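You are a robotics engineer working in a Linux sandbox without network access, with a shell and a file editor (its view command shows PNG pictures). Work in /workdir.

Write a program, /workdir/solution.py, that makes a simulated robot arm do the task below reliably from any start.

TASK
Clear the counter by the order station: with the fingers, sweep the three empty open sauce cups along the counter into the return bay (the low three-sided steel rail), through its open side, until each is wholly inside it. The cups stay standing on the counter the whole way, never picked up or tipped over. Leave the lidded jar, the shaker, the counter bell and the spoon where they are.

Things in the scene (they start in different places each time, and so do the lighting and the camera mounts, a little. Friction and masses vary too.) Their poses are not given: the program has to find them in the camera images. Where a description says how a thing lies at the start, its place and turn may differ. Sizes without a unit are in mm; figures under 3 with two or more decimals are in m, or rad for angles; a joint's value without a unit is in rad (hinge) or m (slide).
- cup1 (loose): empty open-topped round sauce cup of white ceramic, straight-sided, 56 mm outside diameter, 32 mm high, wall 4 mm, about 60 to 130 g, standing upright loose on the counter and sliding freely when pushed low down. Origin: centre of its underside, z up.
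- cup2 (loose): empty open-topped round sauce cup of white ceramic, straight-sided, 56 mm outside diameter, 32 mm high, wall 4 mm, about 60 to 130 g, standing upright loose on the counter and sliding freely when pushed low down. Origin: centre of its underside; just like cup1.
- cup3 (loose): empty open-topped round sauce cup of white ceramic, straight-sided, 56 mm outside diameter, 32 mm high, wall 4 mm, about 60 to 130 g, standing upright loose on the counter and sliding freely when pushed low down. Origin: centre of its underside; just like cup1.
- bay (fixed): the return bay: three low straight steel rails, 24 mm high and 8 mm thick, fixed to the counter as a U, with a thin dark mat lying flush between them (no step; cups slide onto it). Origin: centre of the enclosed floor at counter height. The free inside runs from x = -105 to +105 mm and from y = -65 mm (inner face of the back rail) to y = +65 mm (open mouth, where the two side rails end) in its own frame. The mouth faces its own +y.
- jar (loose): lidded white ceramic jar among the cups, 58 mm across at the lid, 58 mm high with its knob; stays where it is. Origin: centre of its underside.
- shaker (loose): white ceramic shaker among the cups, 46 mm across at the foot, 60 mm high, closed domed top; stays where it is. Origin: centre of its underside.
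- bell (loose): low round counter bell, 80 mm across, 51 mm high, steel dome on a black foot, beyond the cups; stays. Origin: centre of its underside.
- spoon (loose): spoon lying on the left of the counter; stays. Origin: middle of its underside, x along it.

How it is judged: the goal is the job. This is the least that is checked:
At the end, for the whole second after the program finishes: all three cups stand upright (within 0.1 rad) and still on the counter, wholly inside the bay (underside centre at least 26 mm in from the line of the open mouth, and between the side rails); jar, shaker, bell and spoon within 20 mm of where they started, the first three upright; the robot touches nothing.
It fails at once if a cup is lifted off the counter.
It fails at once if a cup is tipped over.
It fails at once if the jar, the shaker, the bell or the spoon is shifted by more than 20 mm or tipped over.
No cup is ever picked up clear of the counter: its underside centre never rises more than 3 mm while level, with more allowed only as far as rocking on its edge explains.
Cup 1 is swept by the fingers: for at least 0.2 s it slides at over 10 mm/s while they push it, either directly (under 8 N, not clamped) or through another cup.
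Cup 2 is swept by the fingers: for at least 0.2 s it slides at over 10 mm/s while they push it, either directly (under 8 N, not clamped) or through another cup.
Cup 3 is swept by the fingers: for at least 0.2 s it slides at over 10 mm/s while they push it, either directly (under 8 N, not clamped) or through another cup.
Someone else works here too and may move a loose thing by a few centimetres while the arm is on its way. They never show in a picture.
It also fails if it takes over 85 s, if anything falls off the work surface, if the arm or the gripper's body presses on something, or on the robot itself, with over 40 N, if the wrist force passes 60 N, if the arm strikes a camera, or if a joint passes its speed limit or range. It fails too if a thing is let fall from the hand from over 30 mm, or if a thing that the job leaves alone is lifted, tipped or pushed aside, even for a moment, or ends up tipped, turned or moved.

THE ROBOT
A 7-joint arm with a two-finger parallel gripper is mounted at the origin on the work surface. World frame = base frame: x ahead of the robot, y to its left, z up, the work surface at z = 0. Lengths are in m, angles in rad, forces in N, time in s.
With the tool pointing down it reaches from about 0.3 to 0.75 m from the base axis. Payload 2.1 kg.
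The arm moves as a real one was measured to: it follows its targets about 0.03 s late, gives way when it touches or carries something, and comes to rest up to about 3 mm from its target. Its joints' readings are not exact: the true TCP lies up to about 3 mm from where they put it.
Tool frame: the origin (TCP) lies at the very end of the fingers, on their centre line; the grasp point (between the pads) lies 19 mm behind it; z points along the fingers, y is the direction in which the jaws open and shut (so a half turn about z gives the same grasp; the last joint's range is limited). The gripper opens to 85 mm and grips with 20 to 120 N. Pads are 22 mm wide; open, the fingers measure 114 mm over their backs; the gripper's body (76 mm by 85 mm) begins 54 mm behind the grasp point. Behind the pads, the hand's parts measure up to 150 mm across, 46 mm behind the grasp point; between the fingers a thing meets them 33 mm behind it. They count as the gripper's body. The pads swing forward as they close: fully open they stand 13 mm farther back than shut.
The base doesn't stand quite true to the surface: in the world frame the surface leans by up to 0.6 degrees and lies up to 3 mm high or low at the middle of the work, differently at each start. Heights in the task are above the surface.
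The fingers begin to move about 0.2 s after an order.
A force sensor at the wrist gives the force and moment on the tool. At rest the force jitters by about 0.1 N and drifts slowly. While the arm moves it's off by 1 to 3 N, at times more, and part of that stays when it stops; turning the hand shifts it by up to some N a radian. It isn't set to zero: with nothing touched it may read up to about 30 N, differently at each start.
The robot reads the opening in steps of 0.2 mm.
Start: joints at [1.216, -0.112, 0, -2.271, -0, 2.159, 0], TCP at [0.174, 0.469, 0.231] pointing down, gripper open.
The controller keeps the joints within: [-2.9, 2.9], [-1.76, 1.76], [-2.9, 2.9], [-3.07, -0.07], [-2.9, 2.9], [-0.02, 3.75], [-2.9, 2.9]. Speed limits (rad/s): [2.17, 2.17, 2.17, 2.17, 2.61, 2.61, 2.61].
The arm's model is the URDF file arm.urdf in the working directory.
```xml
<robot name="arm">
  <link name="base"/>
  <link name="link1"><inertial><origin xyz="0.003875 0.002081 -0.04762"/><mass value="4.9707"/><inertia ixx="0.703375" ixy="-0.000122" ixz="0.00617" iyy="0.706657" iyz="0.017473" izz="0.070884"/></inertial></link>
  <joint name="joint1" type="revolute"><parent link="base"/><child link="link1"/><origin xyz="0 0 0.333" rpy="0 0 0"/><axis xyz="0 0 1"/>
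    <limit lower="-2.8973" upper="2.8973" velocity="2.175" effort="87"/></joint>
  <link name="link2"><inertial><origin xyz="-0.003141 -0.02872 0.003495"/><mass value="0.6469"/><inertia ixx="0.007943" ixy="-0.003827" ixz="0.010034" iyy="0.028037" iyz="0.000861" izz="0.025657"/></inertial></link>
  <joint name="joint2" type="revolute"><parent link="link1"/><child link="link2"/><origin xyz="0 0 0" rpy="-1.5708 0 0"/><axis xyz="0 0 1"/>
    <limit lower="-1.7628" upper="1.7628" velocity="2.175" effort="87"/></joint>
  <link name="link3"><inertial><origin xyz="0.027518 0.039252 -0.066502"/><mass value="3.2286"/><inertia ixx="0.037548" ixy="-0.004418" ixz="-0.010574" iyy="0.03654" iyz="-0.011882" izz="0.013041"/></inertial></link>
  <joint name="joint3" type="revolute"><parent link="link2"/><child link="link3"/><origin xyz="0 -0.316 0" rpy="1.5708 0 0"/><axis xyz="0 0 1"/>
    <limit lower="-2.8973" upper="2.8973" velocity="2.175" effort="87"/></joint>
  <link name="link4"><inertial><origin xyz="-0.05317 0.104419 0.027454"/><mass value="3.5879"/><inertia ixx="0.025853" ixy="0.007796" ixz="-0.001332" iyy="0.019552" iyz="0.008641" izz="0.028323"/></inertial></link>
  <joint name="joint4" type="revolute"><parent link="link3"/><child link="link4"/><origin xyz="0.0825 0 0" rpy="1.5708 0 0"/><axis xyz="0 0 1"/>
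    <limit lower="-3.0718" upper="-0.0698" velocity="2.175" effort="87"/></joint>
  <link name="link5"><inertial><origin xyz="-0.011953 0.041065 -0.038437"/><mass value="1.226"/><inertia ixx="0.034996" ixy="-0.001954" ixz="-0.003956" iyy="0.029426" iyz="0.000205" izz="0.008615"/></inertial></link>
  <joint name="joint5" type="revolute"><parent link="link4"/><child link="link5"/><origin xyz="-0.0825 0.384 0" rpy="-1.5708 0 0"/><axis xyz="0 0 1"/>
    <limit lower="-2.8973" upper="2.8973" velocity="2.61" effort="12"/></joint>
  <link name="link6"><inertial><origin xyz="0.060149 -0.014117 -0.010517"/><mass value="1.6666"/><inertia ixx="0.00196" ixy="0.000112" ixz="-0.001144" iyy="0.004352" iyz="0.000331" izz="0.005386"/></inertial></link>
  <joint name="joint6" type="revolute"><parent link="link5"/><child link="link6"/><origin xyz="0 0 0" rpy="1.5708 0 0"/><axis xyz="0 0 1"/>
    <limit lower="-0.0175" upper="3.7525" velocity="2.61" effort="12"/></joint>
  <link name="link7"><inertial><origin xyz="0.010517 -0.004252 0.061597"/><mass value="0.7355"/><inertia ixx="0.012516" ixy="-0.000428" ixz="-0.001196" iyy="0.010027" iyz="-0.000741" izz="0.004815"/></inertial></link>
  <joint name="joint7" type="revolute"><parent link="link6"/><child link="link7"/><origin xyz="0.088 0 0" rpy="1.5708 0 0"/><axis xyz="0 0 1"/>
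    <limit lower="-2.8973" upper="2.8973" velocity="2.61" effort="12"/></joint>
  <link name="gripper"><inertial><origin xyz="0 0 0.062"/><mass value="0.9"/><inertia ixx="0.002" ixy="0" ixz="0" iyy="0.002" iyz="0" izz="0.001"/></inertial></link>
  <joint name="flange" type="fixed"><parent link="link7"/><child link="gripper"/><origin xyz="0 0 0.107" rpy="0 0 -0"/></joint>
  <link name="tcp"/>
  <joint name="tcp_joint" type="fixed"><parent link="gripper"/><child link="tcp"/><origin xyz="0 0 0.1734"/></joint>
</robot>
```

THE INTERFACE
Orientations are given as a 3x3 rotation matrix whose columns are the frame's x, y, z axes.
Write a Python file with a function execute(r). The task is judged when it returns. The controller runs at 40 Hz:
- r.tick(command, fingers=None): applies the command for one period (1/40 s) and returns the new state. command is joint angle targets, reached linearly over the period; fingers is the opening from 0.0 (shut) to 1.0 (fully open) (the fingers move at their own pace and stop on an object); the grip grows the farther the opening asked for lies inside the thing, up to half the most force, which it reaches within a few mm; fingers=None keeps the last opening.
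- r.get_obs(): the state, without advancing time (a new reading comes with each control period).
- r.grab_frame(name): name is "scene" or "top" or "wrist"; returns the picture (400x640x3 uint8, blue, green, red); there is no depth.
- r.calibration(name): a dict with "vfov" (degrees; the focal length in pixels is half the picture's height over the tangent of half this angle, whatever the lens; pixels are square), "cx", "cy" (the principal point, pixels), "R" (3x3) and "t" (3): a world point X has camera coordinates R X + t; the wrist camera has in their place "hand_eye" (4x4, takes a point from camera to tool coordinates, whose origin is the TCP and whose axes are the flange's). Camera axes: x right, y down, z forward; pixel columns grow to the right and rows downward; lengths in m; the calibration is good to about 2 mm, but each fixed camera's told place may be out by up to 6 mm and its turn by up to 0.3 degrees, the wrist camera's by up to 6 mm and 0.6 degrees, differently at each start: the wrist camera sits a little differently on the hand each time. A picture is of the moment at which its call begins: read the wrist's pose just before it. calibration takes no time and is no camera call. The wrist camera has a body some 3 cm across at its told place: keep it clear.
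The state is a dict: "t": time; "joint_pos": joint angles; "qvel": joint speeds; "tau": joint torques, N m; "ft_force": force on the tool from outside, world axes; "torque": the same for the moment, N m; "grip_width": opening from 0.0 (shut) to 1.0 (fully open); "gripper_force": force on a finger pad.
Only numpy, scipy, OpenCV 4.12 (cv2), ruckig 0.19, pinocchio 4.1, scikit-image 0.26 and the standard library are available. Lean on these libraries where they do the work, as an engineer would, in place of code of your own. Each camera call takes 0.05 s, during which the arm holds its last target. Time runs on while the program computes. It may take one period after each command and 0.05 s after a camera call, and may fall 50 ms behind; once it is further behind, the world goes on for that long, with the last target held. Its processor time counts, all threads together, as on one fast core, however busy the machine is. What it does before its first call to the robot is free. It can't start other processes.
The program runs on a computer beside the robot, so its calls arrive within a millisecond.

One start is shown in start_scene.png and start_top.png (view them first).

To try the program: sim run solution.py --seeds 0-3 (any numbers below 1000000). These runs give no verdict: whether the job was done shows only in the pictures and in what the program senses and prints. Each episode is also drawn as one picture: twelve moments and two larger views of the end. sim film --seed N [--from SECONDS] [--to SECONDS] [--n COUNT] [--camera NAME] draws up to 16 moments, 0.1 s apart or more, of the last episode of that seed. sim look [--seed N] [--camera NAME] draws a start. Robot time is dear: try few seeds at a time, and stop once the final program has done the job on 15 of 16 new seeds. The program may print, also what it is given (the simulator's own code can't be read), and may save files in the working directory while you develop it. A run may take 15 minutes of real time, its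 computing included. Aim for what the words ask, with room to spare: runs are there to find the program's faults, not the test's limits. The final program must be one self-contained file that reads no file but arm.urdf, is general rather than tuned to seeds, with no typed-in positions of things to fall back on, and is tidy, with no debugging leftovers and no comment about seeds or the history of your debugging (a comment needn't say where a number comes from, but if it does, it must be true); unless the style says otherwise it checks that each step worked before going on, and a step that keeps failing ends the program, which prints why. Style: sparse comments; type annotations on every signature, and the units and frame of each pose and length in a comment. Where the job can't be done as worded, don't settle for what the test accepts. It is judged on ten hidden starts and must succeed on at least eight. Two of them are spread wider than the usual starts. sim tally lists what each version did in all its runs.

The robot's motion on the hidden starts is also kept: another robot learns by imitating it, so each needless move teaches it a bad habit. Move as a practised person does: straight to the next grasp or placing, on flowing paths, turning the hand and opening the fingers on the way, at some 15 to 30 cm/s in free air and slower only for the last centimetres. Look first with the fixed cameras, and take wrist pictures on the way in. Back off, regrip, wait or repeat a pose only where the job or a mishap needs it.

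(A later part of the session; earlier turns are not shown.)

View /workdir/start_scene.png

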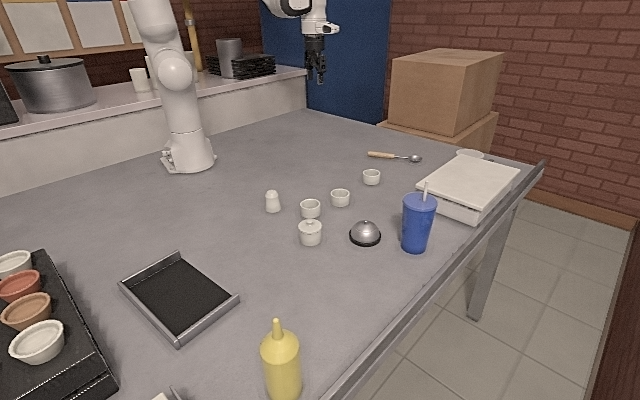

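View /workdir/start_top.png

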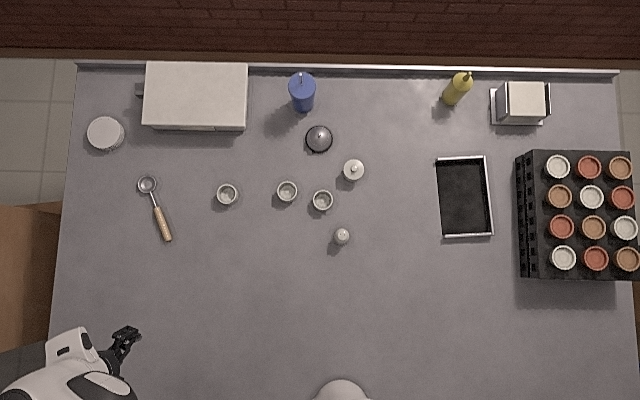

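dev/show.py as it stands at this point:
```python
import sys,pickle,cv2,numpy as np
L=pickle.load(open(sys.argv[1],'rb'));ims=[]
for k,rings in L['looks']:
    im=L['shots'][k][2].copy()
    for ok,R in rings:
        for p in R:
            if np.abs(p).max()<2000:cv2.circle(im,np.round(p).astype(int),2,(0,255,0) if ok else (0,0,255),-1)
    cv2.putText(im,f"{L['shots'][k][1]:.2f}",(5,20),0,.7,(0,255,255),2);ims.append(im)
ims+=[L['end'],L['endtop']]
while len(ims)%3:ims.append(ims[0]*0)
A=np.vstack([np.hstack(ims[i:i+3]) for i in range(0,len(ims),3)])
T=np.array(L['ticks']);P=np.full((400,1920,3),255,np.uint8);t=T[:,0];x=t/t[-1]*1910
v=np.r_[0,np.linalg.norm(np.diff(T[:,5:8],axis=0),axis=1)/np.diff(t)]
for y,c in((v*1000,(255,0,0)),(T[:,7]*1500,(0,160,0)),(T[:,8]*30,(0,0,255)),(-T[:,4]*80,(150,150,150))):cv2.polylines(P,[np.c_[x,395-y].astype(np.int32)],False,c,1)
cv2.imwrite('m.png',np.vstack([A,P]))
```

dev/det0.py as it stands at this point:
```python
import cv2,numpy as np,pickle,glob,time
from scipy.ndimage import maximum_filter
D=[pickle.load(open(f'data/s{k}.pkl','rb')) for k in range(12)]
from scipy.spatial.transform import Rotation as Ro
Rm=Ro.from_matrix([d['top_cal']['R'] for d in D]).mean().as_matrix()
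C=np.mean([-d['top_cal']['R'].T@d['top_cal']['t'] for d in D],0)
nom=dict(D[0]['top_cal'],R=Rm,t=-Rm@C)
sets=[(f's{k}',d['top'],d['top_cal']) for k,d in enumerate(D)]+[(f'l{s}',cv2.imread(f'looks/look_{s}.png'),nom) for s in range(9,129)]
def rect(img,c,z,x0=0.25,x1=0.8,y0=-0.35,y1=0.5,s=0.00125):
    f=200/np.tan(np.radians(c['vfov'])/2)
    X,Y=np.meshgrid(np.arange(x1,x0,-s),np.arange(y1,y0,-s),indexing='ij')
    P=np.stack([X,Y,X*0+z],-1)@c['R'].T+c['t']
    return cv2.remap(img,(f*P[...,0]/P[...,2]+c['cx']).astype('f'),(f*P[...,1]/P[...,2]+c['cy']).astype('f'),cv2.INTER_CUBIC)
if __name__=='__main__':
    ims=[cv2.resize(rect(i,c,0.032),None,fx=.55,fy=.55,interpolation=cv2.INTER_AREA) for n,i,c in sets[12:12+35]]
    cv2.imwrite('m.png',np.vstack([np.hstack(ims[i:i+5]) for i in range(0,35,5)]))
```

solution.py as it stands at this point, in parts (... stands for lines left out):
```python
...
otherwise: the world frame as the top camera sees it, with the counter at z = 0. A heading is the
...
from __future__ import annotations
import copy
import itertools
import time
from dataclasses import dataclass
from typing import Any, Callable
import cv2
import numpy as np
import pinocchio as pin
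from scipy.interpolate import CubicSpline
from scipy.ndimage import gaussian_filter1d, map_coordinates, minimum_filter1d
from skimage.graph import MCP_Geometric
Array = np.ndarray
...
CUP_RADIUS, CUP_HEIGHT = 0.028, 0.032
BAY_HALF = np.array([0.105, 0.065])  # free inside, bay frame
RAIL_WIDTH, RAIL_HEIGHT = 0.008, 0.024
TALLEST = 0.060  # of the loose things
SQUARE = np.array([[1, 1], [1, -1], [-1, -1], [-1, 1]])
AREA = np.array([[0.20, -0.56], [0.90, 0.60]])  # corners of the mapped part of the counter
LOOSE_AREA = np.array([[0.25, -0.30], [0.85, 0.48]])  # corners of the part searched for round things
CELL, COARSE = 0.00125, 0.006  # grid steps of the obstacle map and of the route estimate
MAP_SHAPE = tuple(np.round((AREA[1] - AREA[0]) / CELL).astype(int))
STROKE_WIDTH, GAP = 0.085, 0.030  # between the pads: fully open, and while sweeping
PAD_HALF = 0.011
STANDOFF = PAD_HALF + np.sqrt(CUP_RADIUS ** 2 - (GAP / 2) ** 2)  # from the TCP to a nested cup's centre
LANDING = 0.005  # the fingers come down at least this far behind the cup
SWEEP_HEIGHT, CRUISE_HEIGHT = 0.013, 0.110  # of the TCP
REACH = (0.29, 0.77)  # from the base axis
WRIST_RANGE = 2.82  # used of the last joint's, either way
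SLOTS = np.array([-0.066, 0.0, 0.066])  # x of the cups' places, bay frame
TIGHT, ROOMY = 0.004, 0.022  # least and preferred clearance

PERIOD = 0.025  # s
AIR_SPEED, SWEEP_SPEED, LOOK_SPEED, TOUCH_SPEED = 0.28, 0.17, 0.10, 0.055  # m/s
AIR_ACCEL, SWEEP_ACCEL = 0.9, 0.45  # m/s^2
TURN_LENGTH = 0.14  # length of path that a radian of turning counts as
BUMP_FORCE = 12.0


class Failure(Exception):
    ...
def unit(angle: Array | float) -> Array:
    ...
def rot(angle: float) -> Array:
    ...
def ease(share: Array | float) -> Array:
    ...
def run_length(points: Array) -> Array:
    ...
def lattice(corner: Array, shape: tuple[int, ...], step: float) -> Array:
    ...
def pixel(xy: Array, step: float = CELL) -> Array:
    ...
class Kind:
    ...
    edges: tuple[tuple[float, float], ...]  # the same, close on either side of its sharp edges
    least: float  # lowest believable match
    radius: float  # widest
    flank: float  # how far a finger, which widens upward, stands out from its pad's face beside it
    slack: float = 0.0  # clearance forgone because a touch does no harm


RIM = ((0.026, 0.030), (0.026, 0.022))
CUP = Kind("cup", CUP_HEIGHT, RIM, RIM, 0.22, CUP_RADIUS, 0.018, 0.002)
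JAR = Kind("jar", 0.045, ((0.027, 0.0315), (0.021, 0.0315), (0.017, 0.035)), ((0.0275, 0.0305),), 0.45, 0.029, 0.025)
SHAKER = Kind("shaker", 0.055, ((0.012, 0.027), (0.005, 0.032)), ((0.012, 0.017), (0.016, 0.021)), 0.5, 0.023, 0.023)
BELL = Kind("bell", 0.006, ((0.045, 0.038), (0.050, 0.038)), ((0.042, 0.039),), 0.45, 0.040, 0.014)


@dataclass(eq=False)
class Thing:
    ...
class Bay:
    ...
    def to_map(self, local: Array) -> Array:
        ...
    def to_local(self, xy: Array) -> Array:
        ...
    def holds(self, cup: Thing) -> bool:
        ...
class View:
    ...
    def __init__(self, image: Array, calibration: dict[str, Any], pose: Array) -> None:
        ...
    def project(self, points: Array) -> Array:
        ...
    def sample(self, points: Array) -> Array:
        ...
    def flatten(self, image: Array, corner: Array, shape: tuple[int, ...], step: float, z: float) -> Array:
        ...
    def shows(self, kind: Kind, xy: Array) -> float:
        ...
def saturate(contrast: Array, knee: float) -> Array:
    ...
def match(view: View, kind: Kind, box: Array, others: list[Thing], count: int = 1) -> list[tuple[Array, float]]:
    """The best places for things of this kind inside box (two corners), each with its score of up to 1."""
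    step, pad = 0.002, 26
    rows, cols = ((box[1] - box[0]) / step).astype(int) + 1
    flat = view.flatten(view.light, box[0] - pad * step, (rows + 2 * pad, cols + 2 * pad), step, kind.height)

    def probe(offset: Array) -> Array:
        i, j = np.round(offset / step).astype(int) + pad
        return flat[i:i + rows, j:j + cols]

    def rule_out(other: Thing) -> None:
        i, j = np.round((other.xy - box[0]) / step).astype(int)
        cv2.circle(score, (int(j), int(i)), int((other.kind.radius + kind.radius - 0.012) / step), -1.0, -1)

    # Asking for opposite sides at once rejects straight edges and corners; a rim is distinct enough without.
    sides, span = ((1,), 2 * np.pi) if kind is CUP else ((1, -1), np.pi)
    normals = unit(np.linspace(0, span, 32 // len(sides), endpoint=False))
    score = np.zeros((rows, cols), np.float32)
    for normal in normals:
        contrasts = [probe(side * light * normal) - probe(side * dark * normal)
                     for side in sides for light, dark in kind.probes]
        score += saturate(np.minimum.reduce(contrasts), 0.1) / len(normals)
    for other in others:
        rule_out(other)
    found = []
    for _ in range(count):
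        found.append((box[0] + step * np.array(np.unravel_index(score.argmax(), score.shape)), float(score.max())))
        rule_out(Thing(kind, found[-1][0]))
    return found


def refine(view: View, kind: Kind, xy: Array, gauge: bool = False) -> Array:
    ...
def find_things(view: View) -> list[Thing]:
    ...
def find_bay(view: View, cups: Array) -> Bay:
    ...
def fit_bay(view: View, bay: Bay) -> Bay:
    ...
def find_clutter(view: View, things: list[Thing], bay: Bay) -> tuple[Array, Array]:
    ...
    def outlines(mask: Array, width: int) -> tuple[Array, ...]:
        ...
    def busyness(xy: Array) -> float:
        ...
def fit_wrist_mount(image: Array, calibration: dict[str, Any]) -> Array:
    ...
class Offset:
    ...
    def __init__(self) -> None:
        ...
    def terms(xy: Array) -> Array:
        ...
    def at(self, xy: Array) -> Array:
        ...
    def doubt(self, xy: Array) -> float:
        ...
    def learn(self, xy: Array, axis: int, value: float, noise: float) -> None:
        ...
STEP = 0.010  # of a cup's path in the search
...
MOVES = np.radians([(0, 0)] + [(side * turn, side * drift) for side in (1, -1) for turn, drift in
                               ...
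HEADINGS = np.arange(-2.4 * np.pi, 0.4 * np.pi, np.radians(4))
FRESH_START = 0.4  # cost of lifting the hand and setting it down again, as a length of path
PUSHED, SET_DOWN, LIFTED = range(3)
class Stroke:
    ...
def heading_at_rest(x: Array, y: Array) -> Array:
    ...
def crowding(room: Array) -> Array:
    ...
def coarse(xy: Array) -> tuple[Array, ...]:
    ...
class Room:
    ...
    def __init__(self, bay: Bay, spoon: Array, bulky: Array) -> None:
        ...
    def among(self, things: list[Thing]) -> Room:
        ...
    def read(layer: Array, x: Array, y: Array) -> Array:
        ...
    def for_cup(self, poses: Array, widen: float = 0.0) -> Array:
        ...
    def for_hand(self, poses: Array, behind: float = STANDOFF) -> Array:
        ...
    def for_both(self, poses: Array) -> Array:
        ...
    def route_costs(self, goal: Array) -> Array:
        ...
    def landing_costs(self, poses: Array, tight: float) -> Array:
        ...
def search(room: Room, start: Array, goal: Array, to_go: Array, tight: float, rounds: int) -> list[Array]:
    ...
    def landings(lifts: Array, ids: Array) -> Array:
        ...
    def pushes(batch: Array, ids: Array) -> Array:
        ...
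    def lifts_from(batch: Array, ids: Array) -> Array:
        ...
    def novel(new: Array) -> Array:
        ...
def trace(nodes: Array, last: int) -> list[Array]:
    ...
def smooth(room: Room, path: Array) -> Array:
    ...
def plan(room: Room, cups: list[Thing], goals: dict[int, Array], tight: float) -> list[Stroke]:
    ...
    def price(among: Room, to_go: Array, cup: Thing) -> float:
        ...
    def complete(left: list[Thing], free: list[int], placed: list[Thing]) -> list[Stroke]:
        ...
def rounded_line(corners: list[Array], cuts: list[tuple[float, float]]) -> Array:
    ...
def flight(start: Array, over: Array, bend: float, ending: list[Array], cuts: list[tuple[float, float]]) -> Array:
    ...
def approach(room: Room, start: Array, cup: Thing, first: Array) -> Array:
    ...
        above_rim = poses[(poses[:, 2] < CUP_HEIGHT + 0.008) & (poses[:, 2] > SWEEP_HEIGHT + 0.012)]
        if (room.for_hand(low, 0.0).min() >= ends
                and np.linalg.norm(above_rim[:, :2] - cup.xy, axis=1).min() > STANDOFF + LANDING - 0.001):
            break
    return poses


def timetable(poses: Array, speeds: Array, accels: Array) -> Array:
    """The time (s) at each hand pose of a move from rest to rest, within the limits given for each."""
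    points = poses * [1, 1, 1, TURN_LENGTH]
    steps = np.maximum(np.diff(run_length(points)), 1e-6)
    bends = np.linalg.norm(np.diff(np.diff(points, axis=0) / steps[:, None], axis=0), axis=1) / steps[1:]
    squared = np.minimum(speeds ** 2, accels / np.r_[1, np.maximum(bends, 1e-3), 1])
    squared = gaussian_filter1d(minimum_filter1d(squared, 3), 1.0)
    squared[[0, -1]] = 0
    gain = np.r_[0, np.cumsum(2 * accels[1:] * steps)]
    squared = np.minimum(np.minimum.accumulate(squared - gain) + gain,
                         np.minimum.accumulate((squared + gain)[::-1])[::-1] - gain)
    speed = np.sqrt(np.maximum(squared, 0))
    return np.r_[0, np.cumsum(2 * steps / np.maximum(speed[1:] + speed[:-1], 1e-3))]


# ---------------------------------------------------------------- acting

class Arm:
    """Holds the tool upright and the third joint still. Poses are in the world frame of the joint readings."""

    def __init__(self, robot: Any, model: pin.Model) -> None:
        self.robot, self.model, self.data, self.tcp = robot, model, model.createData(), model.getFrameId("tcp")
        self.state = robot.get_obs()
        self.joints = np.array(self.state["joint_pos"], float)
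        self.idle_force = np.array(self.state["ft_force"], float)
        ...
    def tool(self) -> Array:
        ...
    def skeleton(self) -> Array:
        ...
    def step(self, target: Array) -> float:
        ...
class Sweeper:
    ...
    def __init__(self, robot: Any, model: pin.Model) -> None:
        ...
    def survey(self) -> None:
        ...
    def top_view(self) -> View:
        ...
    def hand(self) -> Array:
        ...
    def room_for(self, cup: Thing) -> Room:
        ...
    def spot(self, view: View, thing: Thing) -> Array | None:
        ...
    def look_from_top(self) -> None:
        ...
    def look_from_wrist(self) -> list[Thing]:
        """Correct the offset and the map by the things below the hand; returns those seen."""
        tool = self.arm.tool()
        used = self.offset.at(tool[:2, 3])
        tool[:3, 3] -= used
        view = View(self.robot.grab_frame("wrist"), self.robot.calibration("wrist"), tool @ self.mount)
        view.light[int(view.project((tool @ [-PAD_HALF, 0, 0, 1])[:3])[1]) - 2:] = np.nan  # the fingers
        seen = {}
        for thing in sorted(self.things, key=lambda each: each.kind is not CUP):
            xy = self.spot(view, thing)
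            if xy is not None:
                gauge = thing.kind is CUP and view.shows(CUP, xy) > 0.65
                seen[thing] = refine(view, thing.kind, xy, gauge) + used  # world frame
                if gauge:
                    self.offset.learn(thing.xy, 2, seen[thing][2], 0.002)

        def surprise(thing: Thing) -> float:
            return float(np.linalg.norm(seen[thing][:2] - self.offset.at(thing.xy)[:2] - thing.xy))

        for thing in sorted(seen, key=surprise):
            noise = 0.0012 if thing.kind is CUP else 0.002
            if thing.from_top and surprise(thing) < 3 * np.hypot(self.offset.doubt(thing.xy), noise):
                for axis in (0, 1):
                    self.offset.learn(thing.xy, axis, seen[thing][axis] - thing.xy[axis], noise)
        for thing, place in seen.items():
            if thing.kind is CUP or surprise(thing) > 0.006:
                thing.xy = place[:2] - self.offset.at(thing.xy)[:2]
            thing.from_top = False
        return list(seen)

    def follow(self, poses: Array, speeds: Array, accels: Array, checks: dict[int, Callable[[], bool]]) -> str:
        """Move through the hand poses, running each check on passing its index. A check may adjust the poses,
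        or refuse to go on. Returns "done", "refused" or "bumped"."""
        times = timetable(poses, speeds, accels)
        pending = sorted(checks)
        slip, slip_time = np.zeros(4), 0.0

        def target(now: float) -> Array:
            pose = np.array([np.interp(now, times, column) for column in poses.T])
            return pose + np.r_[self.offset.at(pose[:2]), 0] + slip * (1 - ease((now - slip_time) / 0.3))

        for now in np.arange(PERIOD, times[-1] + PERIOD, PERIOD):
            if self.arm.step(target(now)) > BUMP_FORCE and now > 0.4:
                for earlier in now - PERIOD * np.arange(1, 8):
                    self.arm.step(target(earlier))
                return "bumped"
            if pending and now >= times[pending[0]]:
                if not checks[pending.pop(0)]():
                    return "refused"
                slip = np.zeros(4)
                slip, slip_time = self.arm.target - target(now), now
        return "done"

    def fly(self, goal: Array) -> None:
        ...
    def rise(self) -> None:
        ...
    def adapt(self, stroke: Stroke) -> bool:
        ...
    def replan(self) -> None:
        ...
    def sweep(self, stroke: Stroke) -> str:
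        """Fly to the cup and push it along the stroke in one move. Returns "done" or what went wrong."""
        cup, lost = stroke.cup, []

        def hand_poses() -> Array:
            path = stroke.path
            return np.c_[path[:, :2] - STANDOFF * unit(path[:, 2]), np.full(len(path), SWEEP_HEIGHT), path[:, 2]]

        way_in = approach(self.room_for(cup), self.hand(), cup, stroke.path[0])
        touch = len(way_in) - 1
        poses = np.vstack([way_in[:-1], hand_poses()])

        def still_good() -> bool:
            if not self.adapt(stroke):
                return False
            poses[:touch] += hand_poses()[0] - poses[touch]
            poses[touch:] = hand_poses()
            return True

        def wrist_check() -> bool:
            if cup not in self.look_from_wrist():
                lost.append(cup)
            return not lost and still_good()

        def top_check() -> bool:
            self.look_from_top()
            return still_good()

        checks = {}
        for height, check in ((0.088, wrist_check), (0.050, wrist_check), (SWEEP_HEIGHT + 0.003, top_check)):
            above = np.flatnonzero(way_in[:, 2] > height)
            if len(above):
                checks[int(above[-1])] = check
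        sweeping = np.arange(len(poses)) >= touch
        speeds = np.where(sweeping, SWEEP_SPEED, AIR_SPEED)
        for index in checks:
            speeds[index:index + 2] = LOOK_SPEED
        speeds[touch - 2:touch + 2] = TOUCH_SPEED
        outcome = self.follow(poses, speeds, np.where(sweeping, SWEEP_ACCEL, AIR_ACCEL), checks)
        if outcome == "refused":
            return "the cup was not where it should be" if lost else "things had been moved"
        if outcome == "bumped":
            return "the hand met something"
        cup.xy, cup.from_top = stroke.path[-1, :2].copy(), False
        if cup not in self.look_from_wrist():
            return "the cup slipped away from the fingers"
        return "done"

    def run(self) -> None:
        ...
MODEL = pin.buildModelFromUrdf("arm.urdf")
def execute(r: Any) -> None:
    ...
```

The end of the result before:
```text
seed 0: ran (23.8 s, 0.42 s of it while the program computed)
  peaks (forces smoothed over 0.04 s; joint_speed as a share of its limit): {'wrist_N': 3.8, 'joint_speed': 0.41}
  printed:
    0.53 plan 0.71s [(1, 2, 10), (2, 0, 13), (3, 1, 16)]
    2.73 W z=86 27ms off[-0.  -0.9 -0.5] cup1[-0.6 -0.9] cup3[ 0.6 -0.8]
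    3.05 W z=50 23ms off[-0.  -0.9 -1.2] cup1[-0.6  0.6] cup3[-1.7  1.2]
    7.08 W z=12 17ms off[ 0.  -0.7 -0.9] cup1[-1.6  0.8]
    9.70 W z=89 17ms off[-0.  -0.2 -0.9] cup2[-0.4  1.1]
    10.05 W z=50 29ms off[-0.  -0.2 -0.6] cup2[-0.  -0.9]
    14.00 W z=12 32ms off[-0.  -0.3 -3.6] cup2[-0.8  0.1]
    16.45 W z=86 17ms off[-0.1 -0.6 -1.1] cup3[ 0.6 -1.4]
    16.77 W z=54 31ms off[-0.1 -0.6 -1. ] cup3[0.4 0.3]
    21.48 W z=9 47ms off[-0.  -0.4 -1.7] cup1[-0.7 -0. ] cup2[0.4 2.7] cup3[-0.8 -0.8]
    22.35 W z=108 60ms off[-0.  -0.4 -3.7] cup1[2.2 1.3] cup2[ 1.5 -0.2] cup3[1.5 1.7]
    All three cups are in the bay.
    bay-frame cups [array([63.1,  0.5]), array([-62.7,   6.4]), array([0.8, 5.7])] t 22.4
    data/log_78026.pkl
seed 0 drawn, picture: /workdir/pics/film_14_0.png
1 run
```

```bash
cd /workdir; python3 dev/show.py data/log_78026.pkl
```

View /workdir/m.png

View /workdir/pics/film_14_0.png

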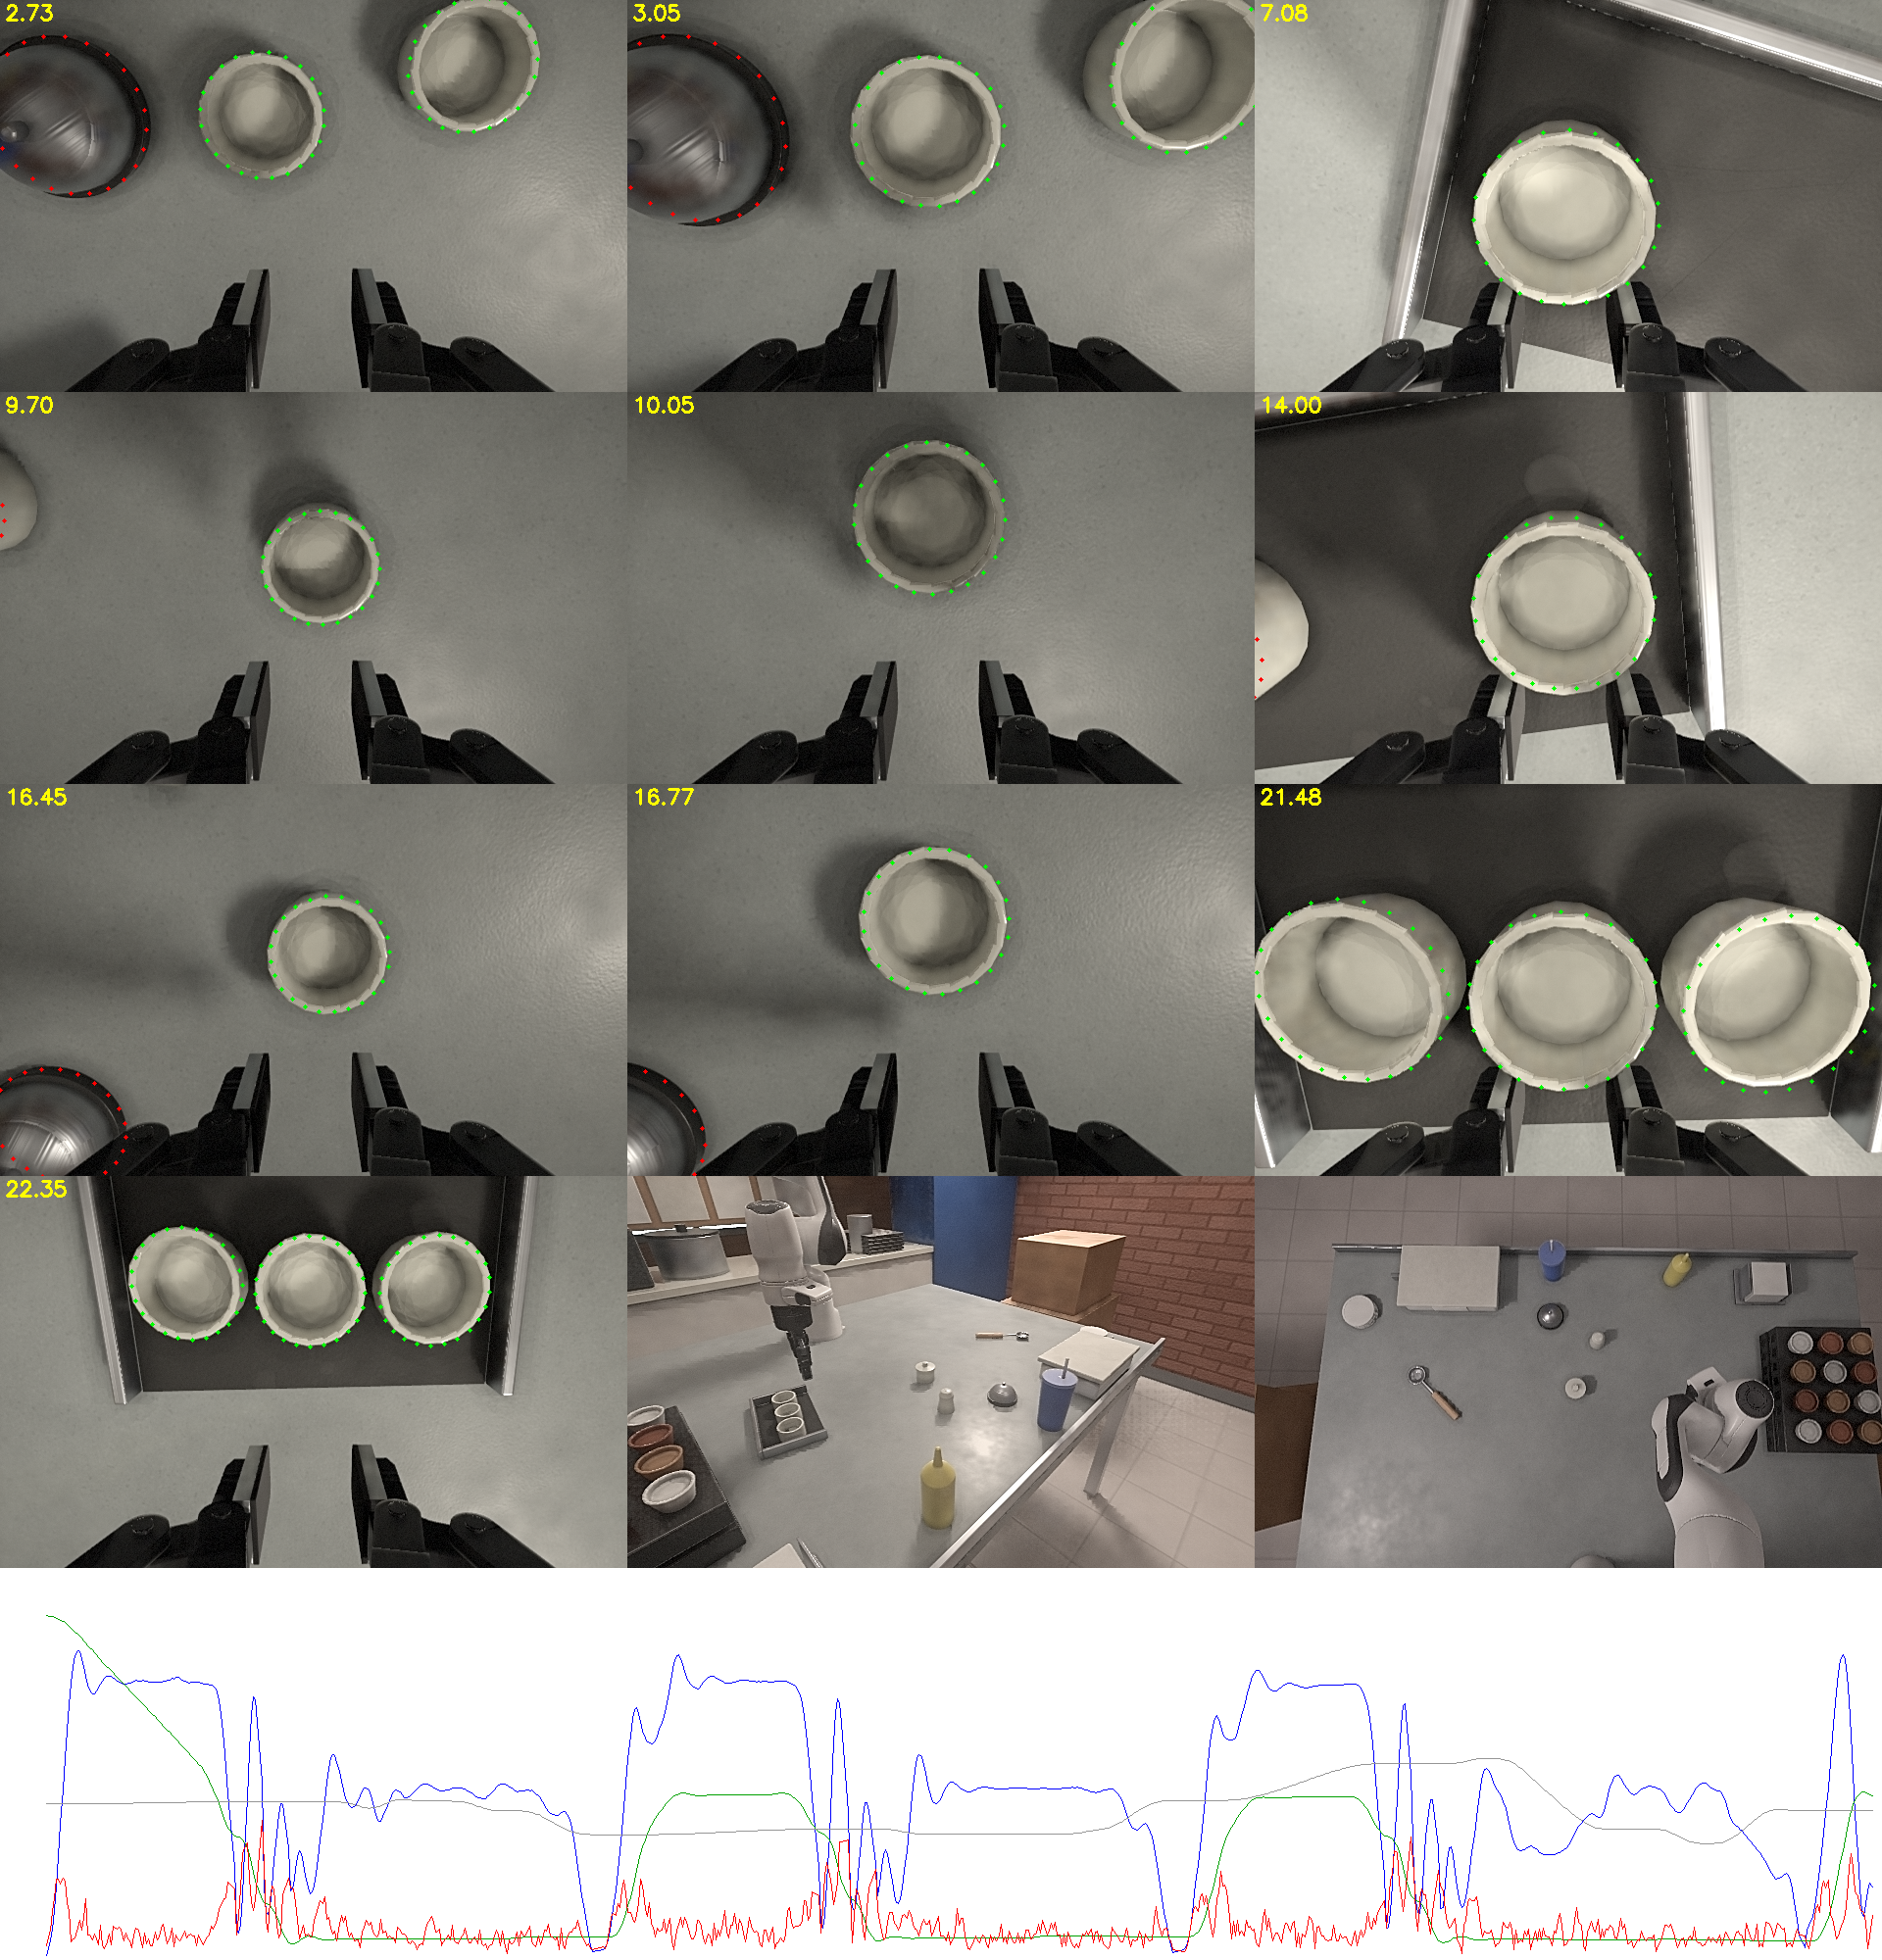

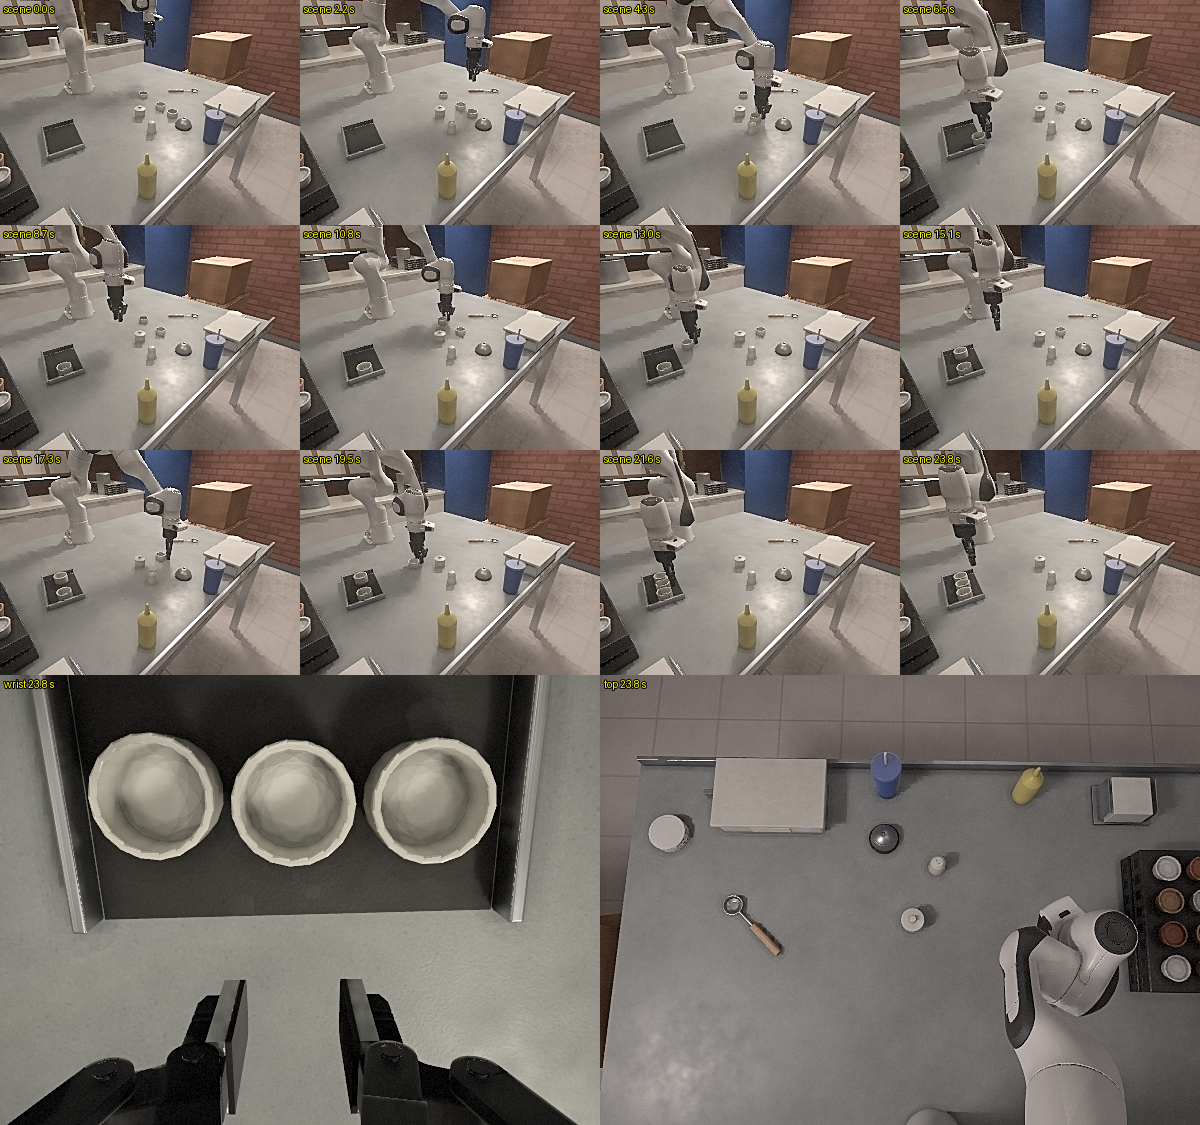

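```bash
cd /workdir; cat > dev/t6.py <<'E'
import sys,pickle;sys.path[:0]=['.']
from solution import *
from scipy.optimize import least_squares
from scipy.signal import lsim
np.set_printoptions(precision=2,suppress=True)
cal=pickle.load(open('data/s0.pkl','rb'))['wrist_cal'];data=MODEL.createData()
for f in sys.argv[1:]:
  L=pickle.load(open(f,'rb'));mount=fit_wrist_mount(L['shots'][0][2],cal)
  for k,_ in L['looks']:
    n,t,im,q=L['shots'][k];pin.framesForwardKinematics(MODEL,data,np.array(q));T=data.oMf[MODEL.getFrameId('tcp')].homogeneous.copy()
    v=View(im,cal,T@mount);v.light[int(v.project((T@[-PAD_HALF,0,0,1])[:3])[1])-2:]=np.nan
    c=(T@[-.05,0,0,1])[:2];r=match(v,CUP,c+[[-.09],[.09]],[],3)
    out=[]
    for e in(RIM,((.027,.029),(.025,.023)),((.0274,.0286),(.0246,.0234))):
        K=copy.copy(CUP);object.__setattr__(K,'edges',e);p=refine(v,K,r[0][0],True);out.append(np.r_[(np.linalg.inv(T)@np.r_[p,1])[:2],p[2]]*1000)
    print(f'{t:.2f}',np.array([x[1] for x in r]),*out)
E
python3 dev/t6.py data/log_78026.pkl
```

```text
2.73 [0.63 0.59 0.04] [-76.61 -71.82  -1.  ] [-77.36 -71.16   0.  ] [-77.73 -71.01   0.  ]
3.05 [0.59 0.06 0.04] [-53.82   3.31  -2.  ] [-53.37   4.42  -2.  ] [-53.53   4.38  -1.  ]
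7.08 [0.19 0.08 0.04] [-32.77  -0.57  -6.  ] [-32.39   0.23  -5.  ] [-32.38   0.22  -4.  ]
9.70 [0.64 0.06 0.05] [-27.23  -4.46  -1.  ] [-27.61  -3.65  -1.  ] [-28.27  -3.62   0.  ]
10.05 [0.49 0.06 0.06] [-55.46   3.57   1.  ] [-55.57   3.63  -1.  ] [-55.95   4.04  -1.  ]
14.00 [0.37 0.06 0.06] [-34.32  -0.44  -3.  ] [-33.85   0.32  -1.  ] [-33.12   0.18  -2.  ]
16.45 [0.71 0.04 0.03] [-30.23  -8.22   0.  ] [-29.88  -7.4    0.  ] [-30.14  -7.09   0.  ]
16.77 [0.7  0.06 0.06] [-51.26   0.9   -1.  ] [-51.08   1.7    0.  ] [-51.34   2.01   0.  ]
21.48 [0.36 0.33 0.28] [-33.85   0.36  -6.  ] [-34.26  -0.02  -2.  ] [-33.66   0.65  -2.  ]
22.35 [0.77 0.71 0.54] [-52.8    1.14 -11.  ] [-53.73   1.01  -3.  ] [-53.85   1.    -2.  ]
```

```bash
cd /workdir; python3 - <<'E'
s=open('solution.py').read()
def rep(a,b):
    global s
    assert s.count(a)==1,(a,s.count(a));s=s.replace(a,b)
rep('''RIM = ((0.026, 0.030), (0.026, 0.022))
CUP = Kind("cup", CUP_HEIGHT, RIM, RIM, 0.22, CUP_RADIUS, 0.018, 0.002)''','''CUP = Kind("cup", CUP_HEIGHT, ((0.026, 0.030), (0.026, 0.022)), ((0.027, 0.029), (0.025, 0.023)),
           0.24, CUP_RADIUS, 0.018, 0.002)''')
rep("    sides, span = ((1,), 2 * np.pi) if kind is CUP else ((1, -1), np.pi)","    sides, span, knee = ((1,), 2 * np.pi, 0.04) if kind is CUP else ((1, -1), np.pi, 0.1)")
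rep("np.minimum.reduce(contrasts), 0.1)","np.minimum.reduce(contrasts), knee)")
rep('''        view = View(self.robot.grab_frame("wrist"), self.robot.calibration("wrist"), tool @ self.mount)
        view.light[int(view.project((tool @ [-PAD_HALF, 0, 0, 1])[:3])[1]) - 2:] = np.nan  # the fingers
''','''        image = cv2.blur(self.robot.grab_frame("wrist"), (3, 3))
        view = View(image, self.robot.calibration("wrist"), tool @ self.mount)
        fingers = tool @ [-PAD_HALF, 0, min(tool[2, 3] - CUP_HEIGHT, 0), 1]  # their lowest part above the rims
        view.light[int(view.project(fingers[:3])[1]):] = np.nan
''')
a=s.index("def timetable");b=s.index("# ---------------------------------------------------------------- acting")
s=s[:a]+'''def timetable(poses: Array, speeds: Array, accels: Array) -> Array:
    """Progress (a fractional index into the hand poses) in each period of a smooth move from rest to rest,
    within the limits given for each pose."""
    points = poses * [1, 1, 1, TURN_LENGTH]
    steps = np.maximum(np.diff(run_length(points)), 1e-6)
    bends = np.linalg.norm(np.diff(np.diff(points, axis=0) / steps[:, None], axis=0), axis=1) / steps[1:]
    squared = minimum_filter1d(np.minimum(speeds ** 2, accels / np.r_[1, np.maximum(bends, 1e-3), 1]), 3)
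    squared[[0, -1]] = 0
    gain = np.r_[0, np.cumsum(2 * accels[1:] * steps)]
    squared = np.minimum(np.minimum.accumulate(squared - gain) + gain,
                         np.minimum.accumulate((squared + gain)[::-1])[::-1] - gain)
    speed = np.sqrt(np.maximum(squared, 0))
    times = np.r_[0, np.cumsum(2 * steps / np.maximum(speed[1:] + speed[:-1], 1e-3))]
    # Averaging over about one swing of the arm keeps it from ringing.
    along, swing = np.r_[0, np.cumsum(steps)], 9
    done = np.interp(np.arange(2 - swing, times[-1] / PERIOD + swing) * PERIOD, times, along)
    return np.interp(np.convolve(done, np.ones(swing) / swing, "valid"), along, np.arange(len(poses)))


'''+s[b:]
a=s.index("        times = timetable(");b=s.index("    def fly(")
s=s[:a]+'''        progress = timetable(poses, speeds, accels)
        pending = sorted(checks)
        slip, slip_tick = np.zeros(4), 0

        def target(tick: int) -> Array:
            index = progress[np.clip(tick, 0, len(progress) - 1)]
            pose = np.array([np.interp(index, np.arange(len(poses)), column) for column in poses.T])
            return pose + np.r_[self.offset.at(pose[:2]), 0] + slip * (1 - ease((tick - slip_tick) / 12))

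        tick = 0
        while tick < len(progress):
            # A picture holds the target for two periods; aiming at their middle keeps the arm gliding.
            looking = bool(pending) and progress[tick] >= pending[0]
            if self.arm.step(target(tick + looking)) > BUMP_FORCE and tick > 16:
                for earlier in range(tick - 1, tick - 8, -1):
                    self.arm.step(target(earlier))
                return "bumped"
            if looking:
                if not checks[pending.pop(0)]():
                    return "refused"
                slip = np.zeros(4)
                slip, slip_tick = self.arm.target - target(tick + 1), tick + 2
            tick += 3 if looking else 1
        return "done"

'''+s[b:]
rep('''        for index in checks:
            speeds[index:index + 2] = LOOK_SPEED
        speeds[touch - 2:touch + 2] = TOUCH_SPEED
''','''        speeds[min(checks):touch] = np.linspace(LOOK_SPEED, TOUCH_SPEED, touch - min(checks))
        speeds[touch:touch + 2] = TOUCH_SPEED
''')
rep("0.28, 0.17, 0.10, 0.055","0.28, 0.17, 0.17, 0.06")
rep('''        checks = {}
        for height, check in ((0.088, wrist_check), (0.050, wrist_check), (SWEEP_HEIGHT + 0.003, top_check)):
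            above = np.flatnonzero(way_in[:, 2] > height)
            if len(above):
                checks[int(above[-1])] = check
''','''        checks = {}
        for height, check in ((0.088, wrist_check), (0.046, wrist_check), (SWEEP_HEIGHT + 0.003, top_check)):
            above = np.flatnonzero(way_in[:, 2] > height)
            if len(above):
                checks[int(above[-1])] = check
''')
rep('''        """Move through the hand poses, running each check on passing its index. A check may adjust the poses,
        or refuse to go on. Returns "done", "refused" or "bumped"."""''','''        """Move through the hand poses, running each check on passing its index. A check takes one picture and
        may adjust the poses or refuse to go on. Returns "done", "refused" or "bumped"."""''')
open('solution.py','w').write(s)
s=open('dev/t6.py').read()
s=s.replace("View(im,cal","View(cv2.blur(im,(3,3)),cal").replace("(T@[-PAD_HALF,0,0,1])[:3])[1])-2:","(T@[-PAD_HALF,0,min(T[2,3]-.032,0),1])[:3])[1]):").replace("for e in(RIM,((.027,.029),(.025,.023)),((.0274,.0286),(.0246,.0234))):","for e in(CUP.edges,):")
open('dev/t6.py','w').write(s)
E
cat > dev/t7.py <<'E'
import sys;sys.path[:0]=['dev','.']
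from det0 import sets
from solution import *
def mk(img,c):
    T=np.eye(4);T[:3,:3]=c['R'];T[:3,3]=c['t'];return View(img,c,np.linalg.inv(T))
o=[]
for n,img,c in sets:
    v=mk(img,c);th=find_things(v);o.append([x[1] for x in match(v,CUP,LOOSE_AREA,[t for t in th if t.kind in(JAR,BELL)],4)]+[match(v,CUP,t.xy+[[-.02],[.02]],[])[0][1] for t in th if t.kind is not CUP])
print(np.percentile(o,[0,5,50,95,100],axis=0).round(2))
E
python3 dev/t6.py data/log_78026.pkl; python3 dev/t7.py; cat solution.py dev/hook.py > dev/dbg.py; sim run dev/dbg.py --seeds 1-4
```

```text
2.73 [0.73 0.73 0.03] [-77.73 -71.01   0.  ]
3.05 [0.75 0.06 0.05] [-53.53   4.38  -1.  ]
7.08 [0.23 0.1  0.05] [-32.35  -0.59  -3.  ]
9.70 [0.75 0.05 0.04] [-28.27  -3.62   0.  ]
10.05 [0.62 0.07 0.04] [-55.57   3.63  -1.  ]
14.00 [0.5  0.08 0.06] [-33.49   0.16  -1.  ]
16.45 [0.85 0.04 0.04] [-30.14  -7.09   0.  ]
16.77 [0.84 0.06 0.05] [-51.08   1.7    0.  ]
21.48 [0.56 0.48 0.47] [-36.61  63.36  -1.  ]
22.35 [0.88 0.83 0.58] [-53.85   1.    -2.  ]
[[ 0.7   0.57  0.43  0.05 -0.17  0.14 -0.21]
 [ 0.77  0.7   0.6   0.06 -0.13  0.22 -0.15]
 [ 0.86  0.83  0.79  0.09 -0.09  0.46 -0.08]
 [ 0.89  0.87  0.86  0.17 -0.04  0.57  0.02]
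 [ 0.9   0.89  0.87  0.36 -0.02  0.59  0.12]]
seed 1: ran (22.46 s, 0.41 s of it while the program computed)
  peaks (forces smoothed over 0.04 s; joint_speed as a share of its limit): {'wrist_N': 2.03, 'joint_speed': 0.75}
  printed:
    0.51 plan 0.71s [(1, 0, 15), (2, 2, 16), (3, 1, 15)]
    2.33 W z=88 28ms off[ 5.8 -5.9 -4.1] cup1[ 6.5 -5.8] cup2[ 5.2 -6.4]
    2.66 W z=44 19ms off[ 5.8 -5.9 -4.2] cup1[-0.3 -0.1]
    6.91 W z=10 17ms off[ 4.7 -5.2 -2.3] cup1[-0.7  1.7]
    9.28 W z=87 32ms off[ 5.6 -5.9 -4.1] cup2[-1.1  1. ]
    9.66 W z=43 19ms off[ 5.7 -6.  -4.4] cup2[ 0.2 -0.3]
    13.31 W z=10 24ms off[ 4.8 -5.2 -3.1] cup2[-1.3  1.5]
    15.48 W z=85 29ms off[ 5.2 -6.6 -3.9] cup3[-0.2 -2.2]
    15.83 W z=44 22ms off[ 5.2 -6.6 -4.2] cup3[ 0.2 -0.4]
    19.88 W z=10 33ms off[ 4.6 -6.9 -2.8] cup1[-0.4  2. ] cup2[1.2 2.4] cup3[-1.1  2.1]
    21.01 W z=106 64ms off[ 4.6 -6.9 -3. ] cup1[0.4 0.8] cup2[0.3 0.6] cup3[0.5 1. ]
    All three cups are in the bay.
    bay-frame cups [array([-62.7,   3.4]), array([64.3,  9.5]), array([-0.8,  8.5])] t 21.0583
    data/log_67080.pkl
seed 2: ran (26.52 s, 0.47 s of it while the program computed)
  peaks (forces smoothed over 0.04 s; joint_speed as a share of its limit): {'wrist_N': 2.04, 'joint_speed': 0.43}; upsets: ['cup1 was moved 19 mm at 10.1 s']
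  printed:
    0.57 plan 0.83s [(3, 0, 14), (2, 2, 12), (1, 1, 45)]
    2.19 W z=89 27ms off[-3.6 -2.3 -3.3] cup3[-2.2 -2.1] shaker0[-3.8 -2.3]
    2.52 W z=45 27ms off[-3.7 -2.3 -4.3] cup3[0.1 0.2]
    7.97 W z=10 26ms off[-2.6 -1.7 -6.8] cup3[-1.   1.3]
    10.77 W z=85 20ms off[-2.9 -1.7 -3.9] cup2[1.7 1.1]
    11.14 W z=43 26ms off[-3.  -1.7 -3.7] cup2[-0.1 -0.4]
    11.47 T 31ms moved ['cup1[16.4 -8.8]']
    17.44 W z=7 20ms off[-1.6 -0.9 -6.9] cup2[-1.2  1.9]
    17.54 plan 0.16s [(1, 1, 44)]
    19.69 W z=84 32ms off[-2.3 -1.3 -4.4] cup1[0.6 0.1]
    20.07 W z=42 22ms off[-2.3 -1.3 -4.4] cup1[-0.1 -0.3]
    23.94 W z=6 50ms off[-1.1 -0.9 -6.3] cup1[-0.2  1.2] cup2[-0.3 -0.7] cup3[-2.1 -0.4]
    25.07 W z=103 53ms off[-1.1 -0.9 -6.1] cup1[-0.2  0.7] cup2[-0.6  0.3] cup3[-0.2  0.4]
    All three cups are in the bay.
    bay-frame cups [array([-2.7,  6.5]), array([61.3, -1.6]), array([-68.4,   0.9])] t 25.1167
    data/log_109418.pkl
seed 3: ran (20.19 s, 0.19 s of it while the program computed)
  peaks (forces smoothed over 0.04 s; joint_speed as a share of its limit): {'wrist_N': 3.25, 'joint_speed': 0.43}; upsets: ['cup1 was moved 25 mm at 4.2 s']
  printed:
    0.29 plan 0.61s [(2, 1, 16), (3, 0, 10), (1, 2, 9)]
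    1.89 W z=88 21ms off[ 1.8  2.2 -5.1] cup2[1.9 2.3]
    2.22 W z=43 34ms off[ 1.8  2.2 -6.1] cup2[ 0.5 -0.5]
    6.89 W z=9 15ms off[ 1.3  1.6 -7. ] cup2[-1.4  0.7]
    8.29 W z=85 26ms off[ 1.4  1.7 -7.4] cup3[-13.8  21.9]
    Replanning: things had been moved.
    8.34 plan 0.07s [(3, 0, 10), (1, 2, 9)]
    9.04 W z=44 30ms off[ 1.5  1.8 -8. ] cup3[ 0.1 -0.7]
    11.14 W z=5 26ms off[ 1.3  1.6 -8.5] cup3[ 0.  -0.4]
    13.09 W z=80 31ms off[ 1.2  2.  -7.3] cup1[-0.5  0.2]
    13.44 W z=40 36ms off[ 1.3  2.  -7.2] cup1[ 0.1 -0.4]
    17.62 W z=5 31ms off[ 0.8  1.8 -7.3] cup1[-1.1 -1.4] cup2[ 0.2 -0.8]
    18.74 W z=101 40ms off[ 0.9  1.8 -7.4] cup1[0.5 1.2] cup2[0.9 1.2] cup3[-0.4  1.1]
    All three cups are in the bay.
    bay-frame cups [array([67.8,  0. ]), array([1.1, 6.6]), array([-67.3,   5. ])] t 18.7917
    data/log_70429.pkl
seed 4: ran (21.43 s, 0.43 s of it while the program computed)
  peaks (forces smoothed over 0.04 s; joint_speed as a share of its limit): {'wrist_N': 2.14, 'joint_speed': 0.58}
  printed:
    0.53 plan 0.70s [(1, 1, 14), (3, 0, 11), (2, 2, 10)]
    2.58 W z=89 49ms off[ 2.8 -2.2 -1.6] cup1[ 2.8 -2.4] jar4[ 2.8 -2.2]
    2.91 W z=47 18ms off[ 2.8 -2.2 -1.2] cup1[-0.3  0.3]
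    6.48 W z=12 20ms off[ 2.6 -2.1  0.4] cup1[-1.1  1.4]
    9.03 W z=89 19ms off[ 3.2 -2.  -0.3] cup3[0.7 0.4]
    9.38 W z=49 20ms off[ 3.2 -2.  -0.4] cup3[0.1 0. ]
    14.06 W z=13 23ms off[ 2.6 -2.1  1.1] cup1[1.3 0. ] cup3[-0.2 -0.2]
    15.88 W z=90 37ms off[ 5.  -2.5  0.2] cup2[ 3.5 -0.7]
    16.26 W z=46 25ms off[ 5.1 -2.5 -0.2] cup2[-0.2  0.1]
    18.86 W z=13 27ms off[ 5.  -2.6  0.9] cup1[-3.7  0.7] cup2[-0.9  0.9]
    19.98 W z=110 67ms off[ 5.  -2.6  0.9] cup1[0.9 0.2] cup2[0.8 0.9] cup3[-1.2  0.7]
    All three cups are in the bay.
    bay-frame cups [array([-1.2,  7.5]), array([66. ,  4.1]), array([-69.3,   4.7])] t 20.0333
    data/log_90279.pkl
seed 1 drawn, picture: /workdir/pics/film_18_1.png
seed 2 drawn, picture: /workdir/pics/film_18_2.png
seed 3 drawn, picture: /workdir/pics/film_18_3.png
seed 4 drawn, picture: /workdir/pics/film_18_4.png
4 run
```

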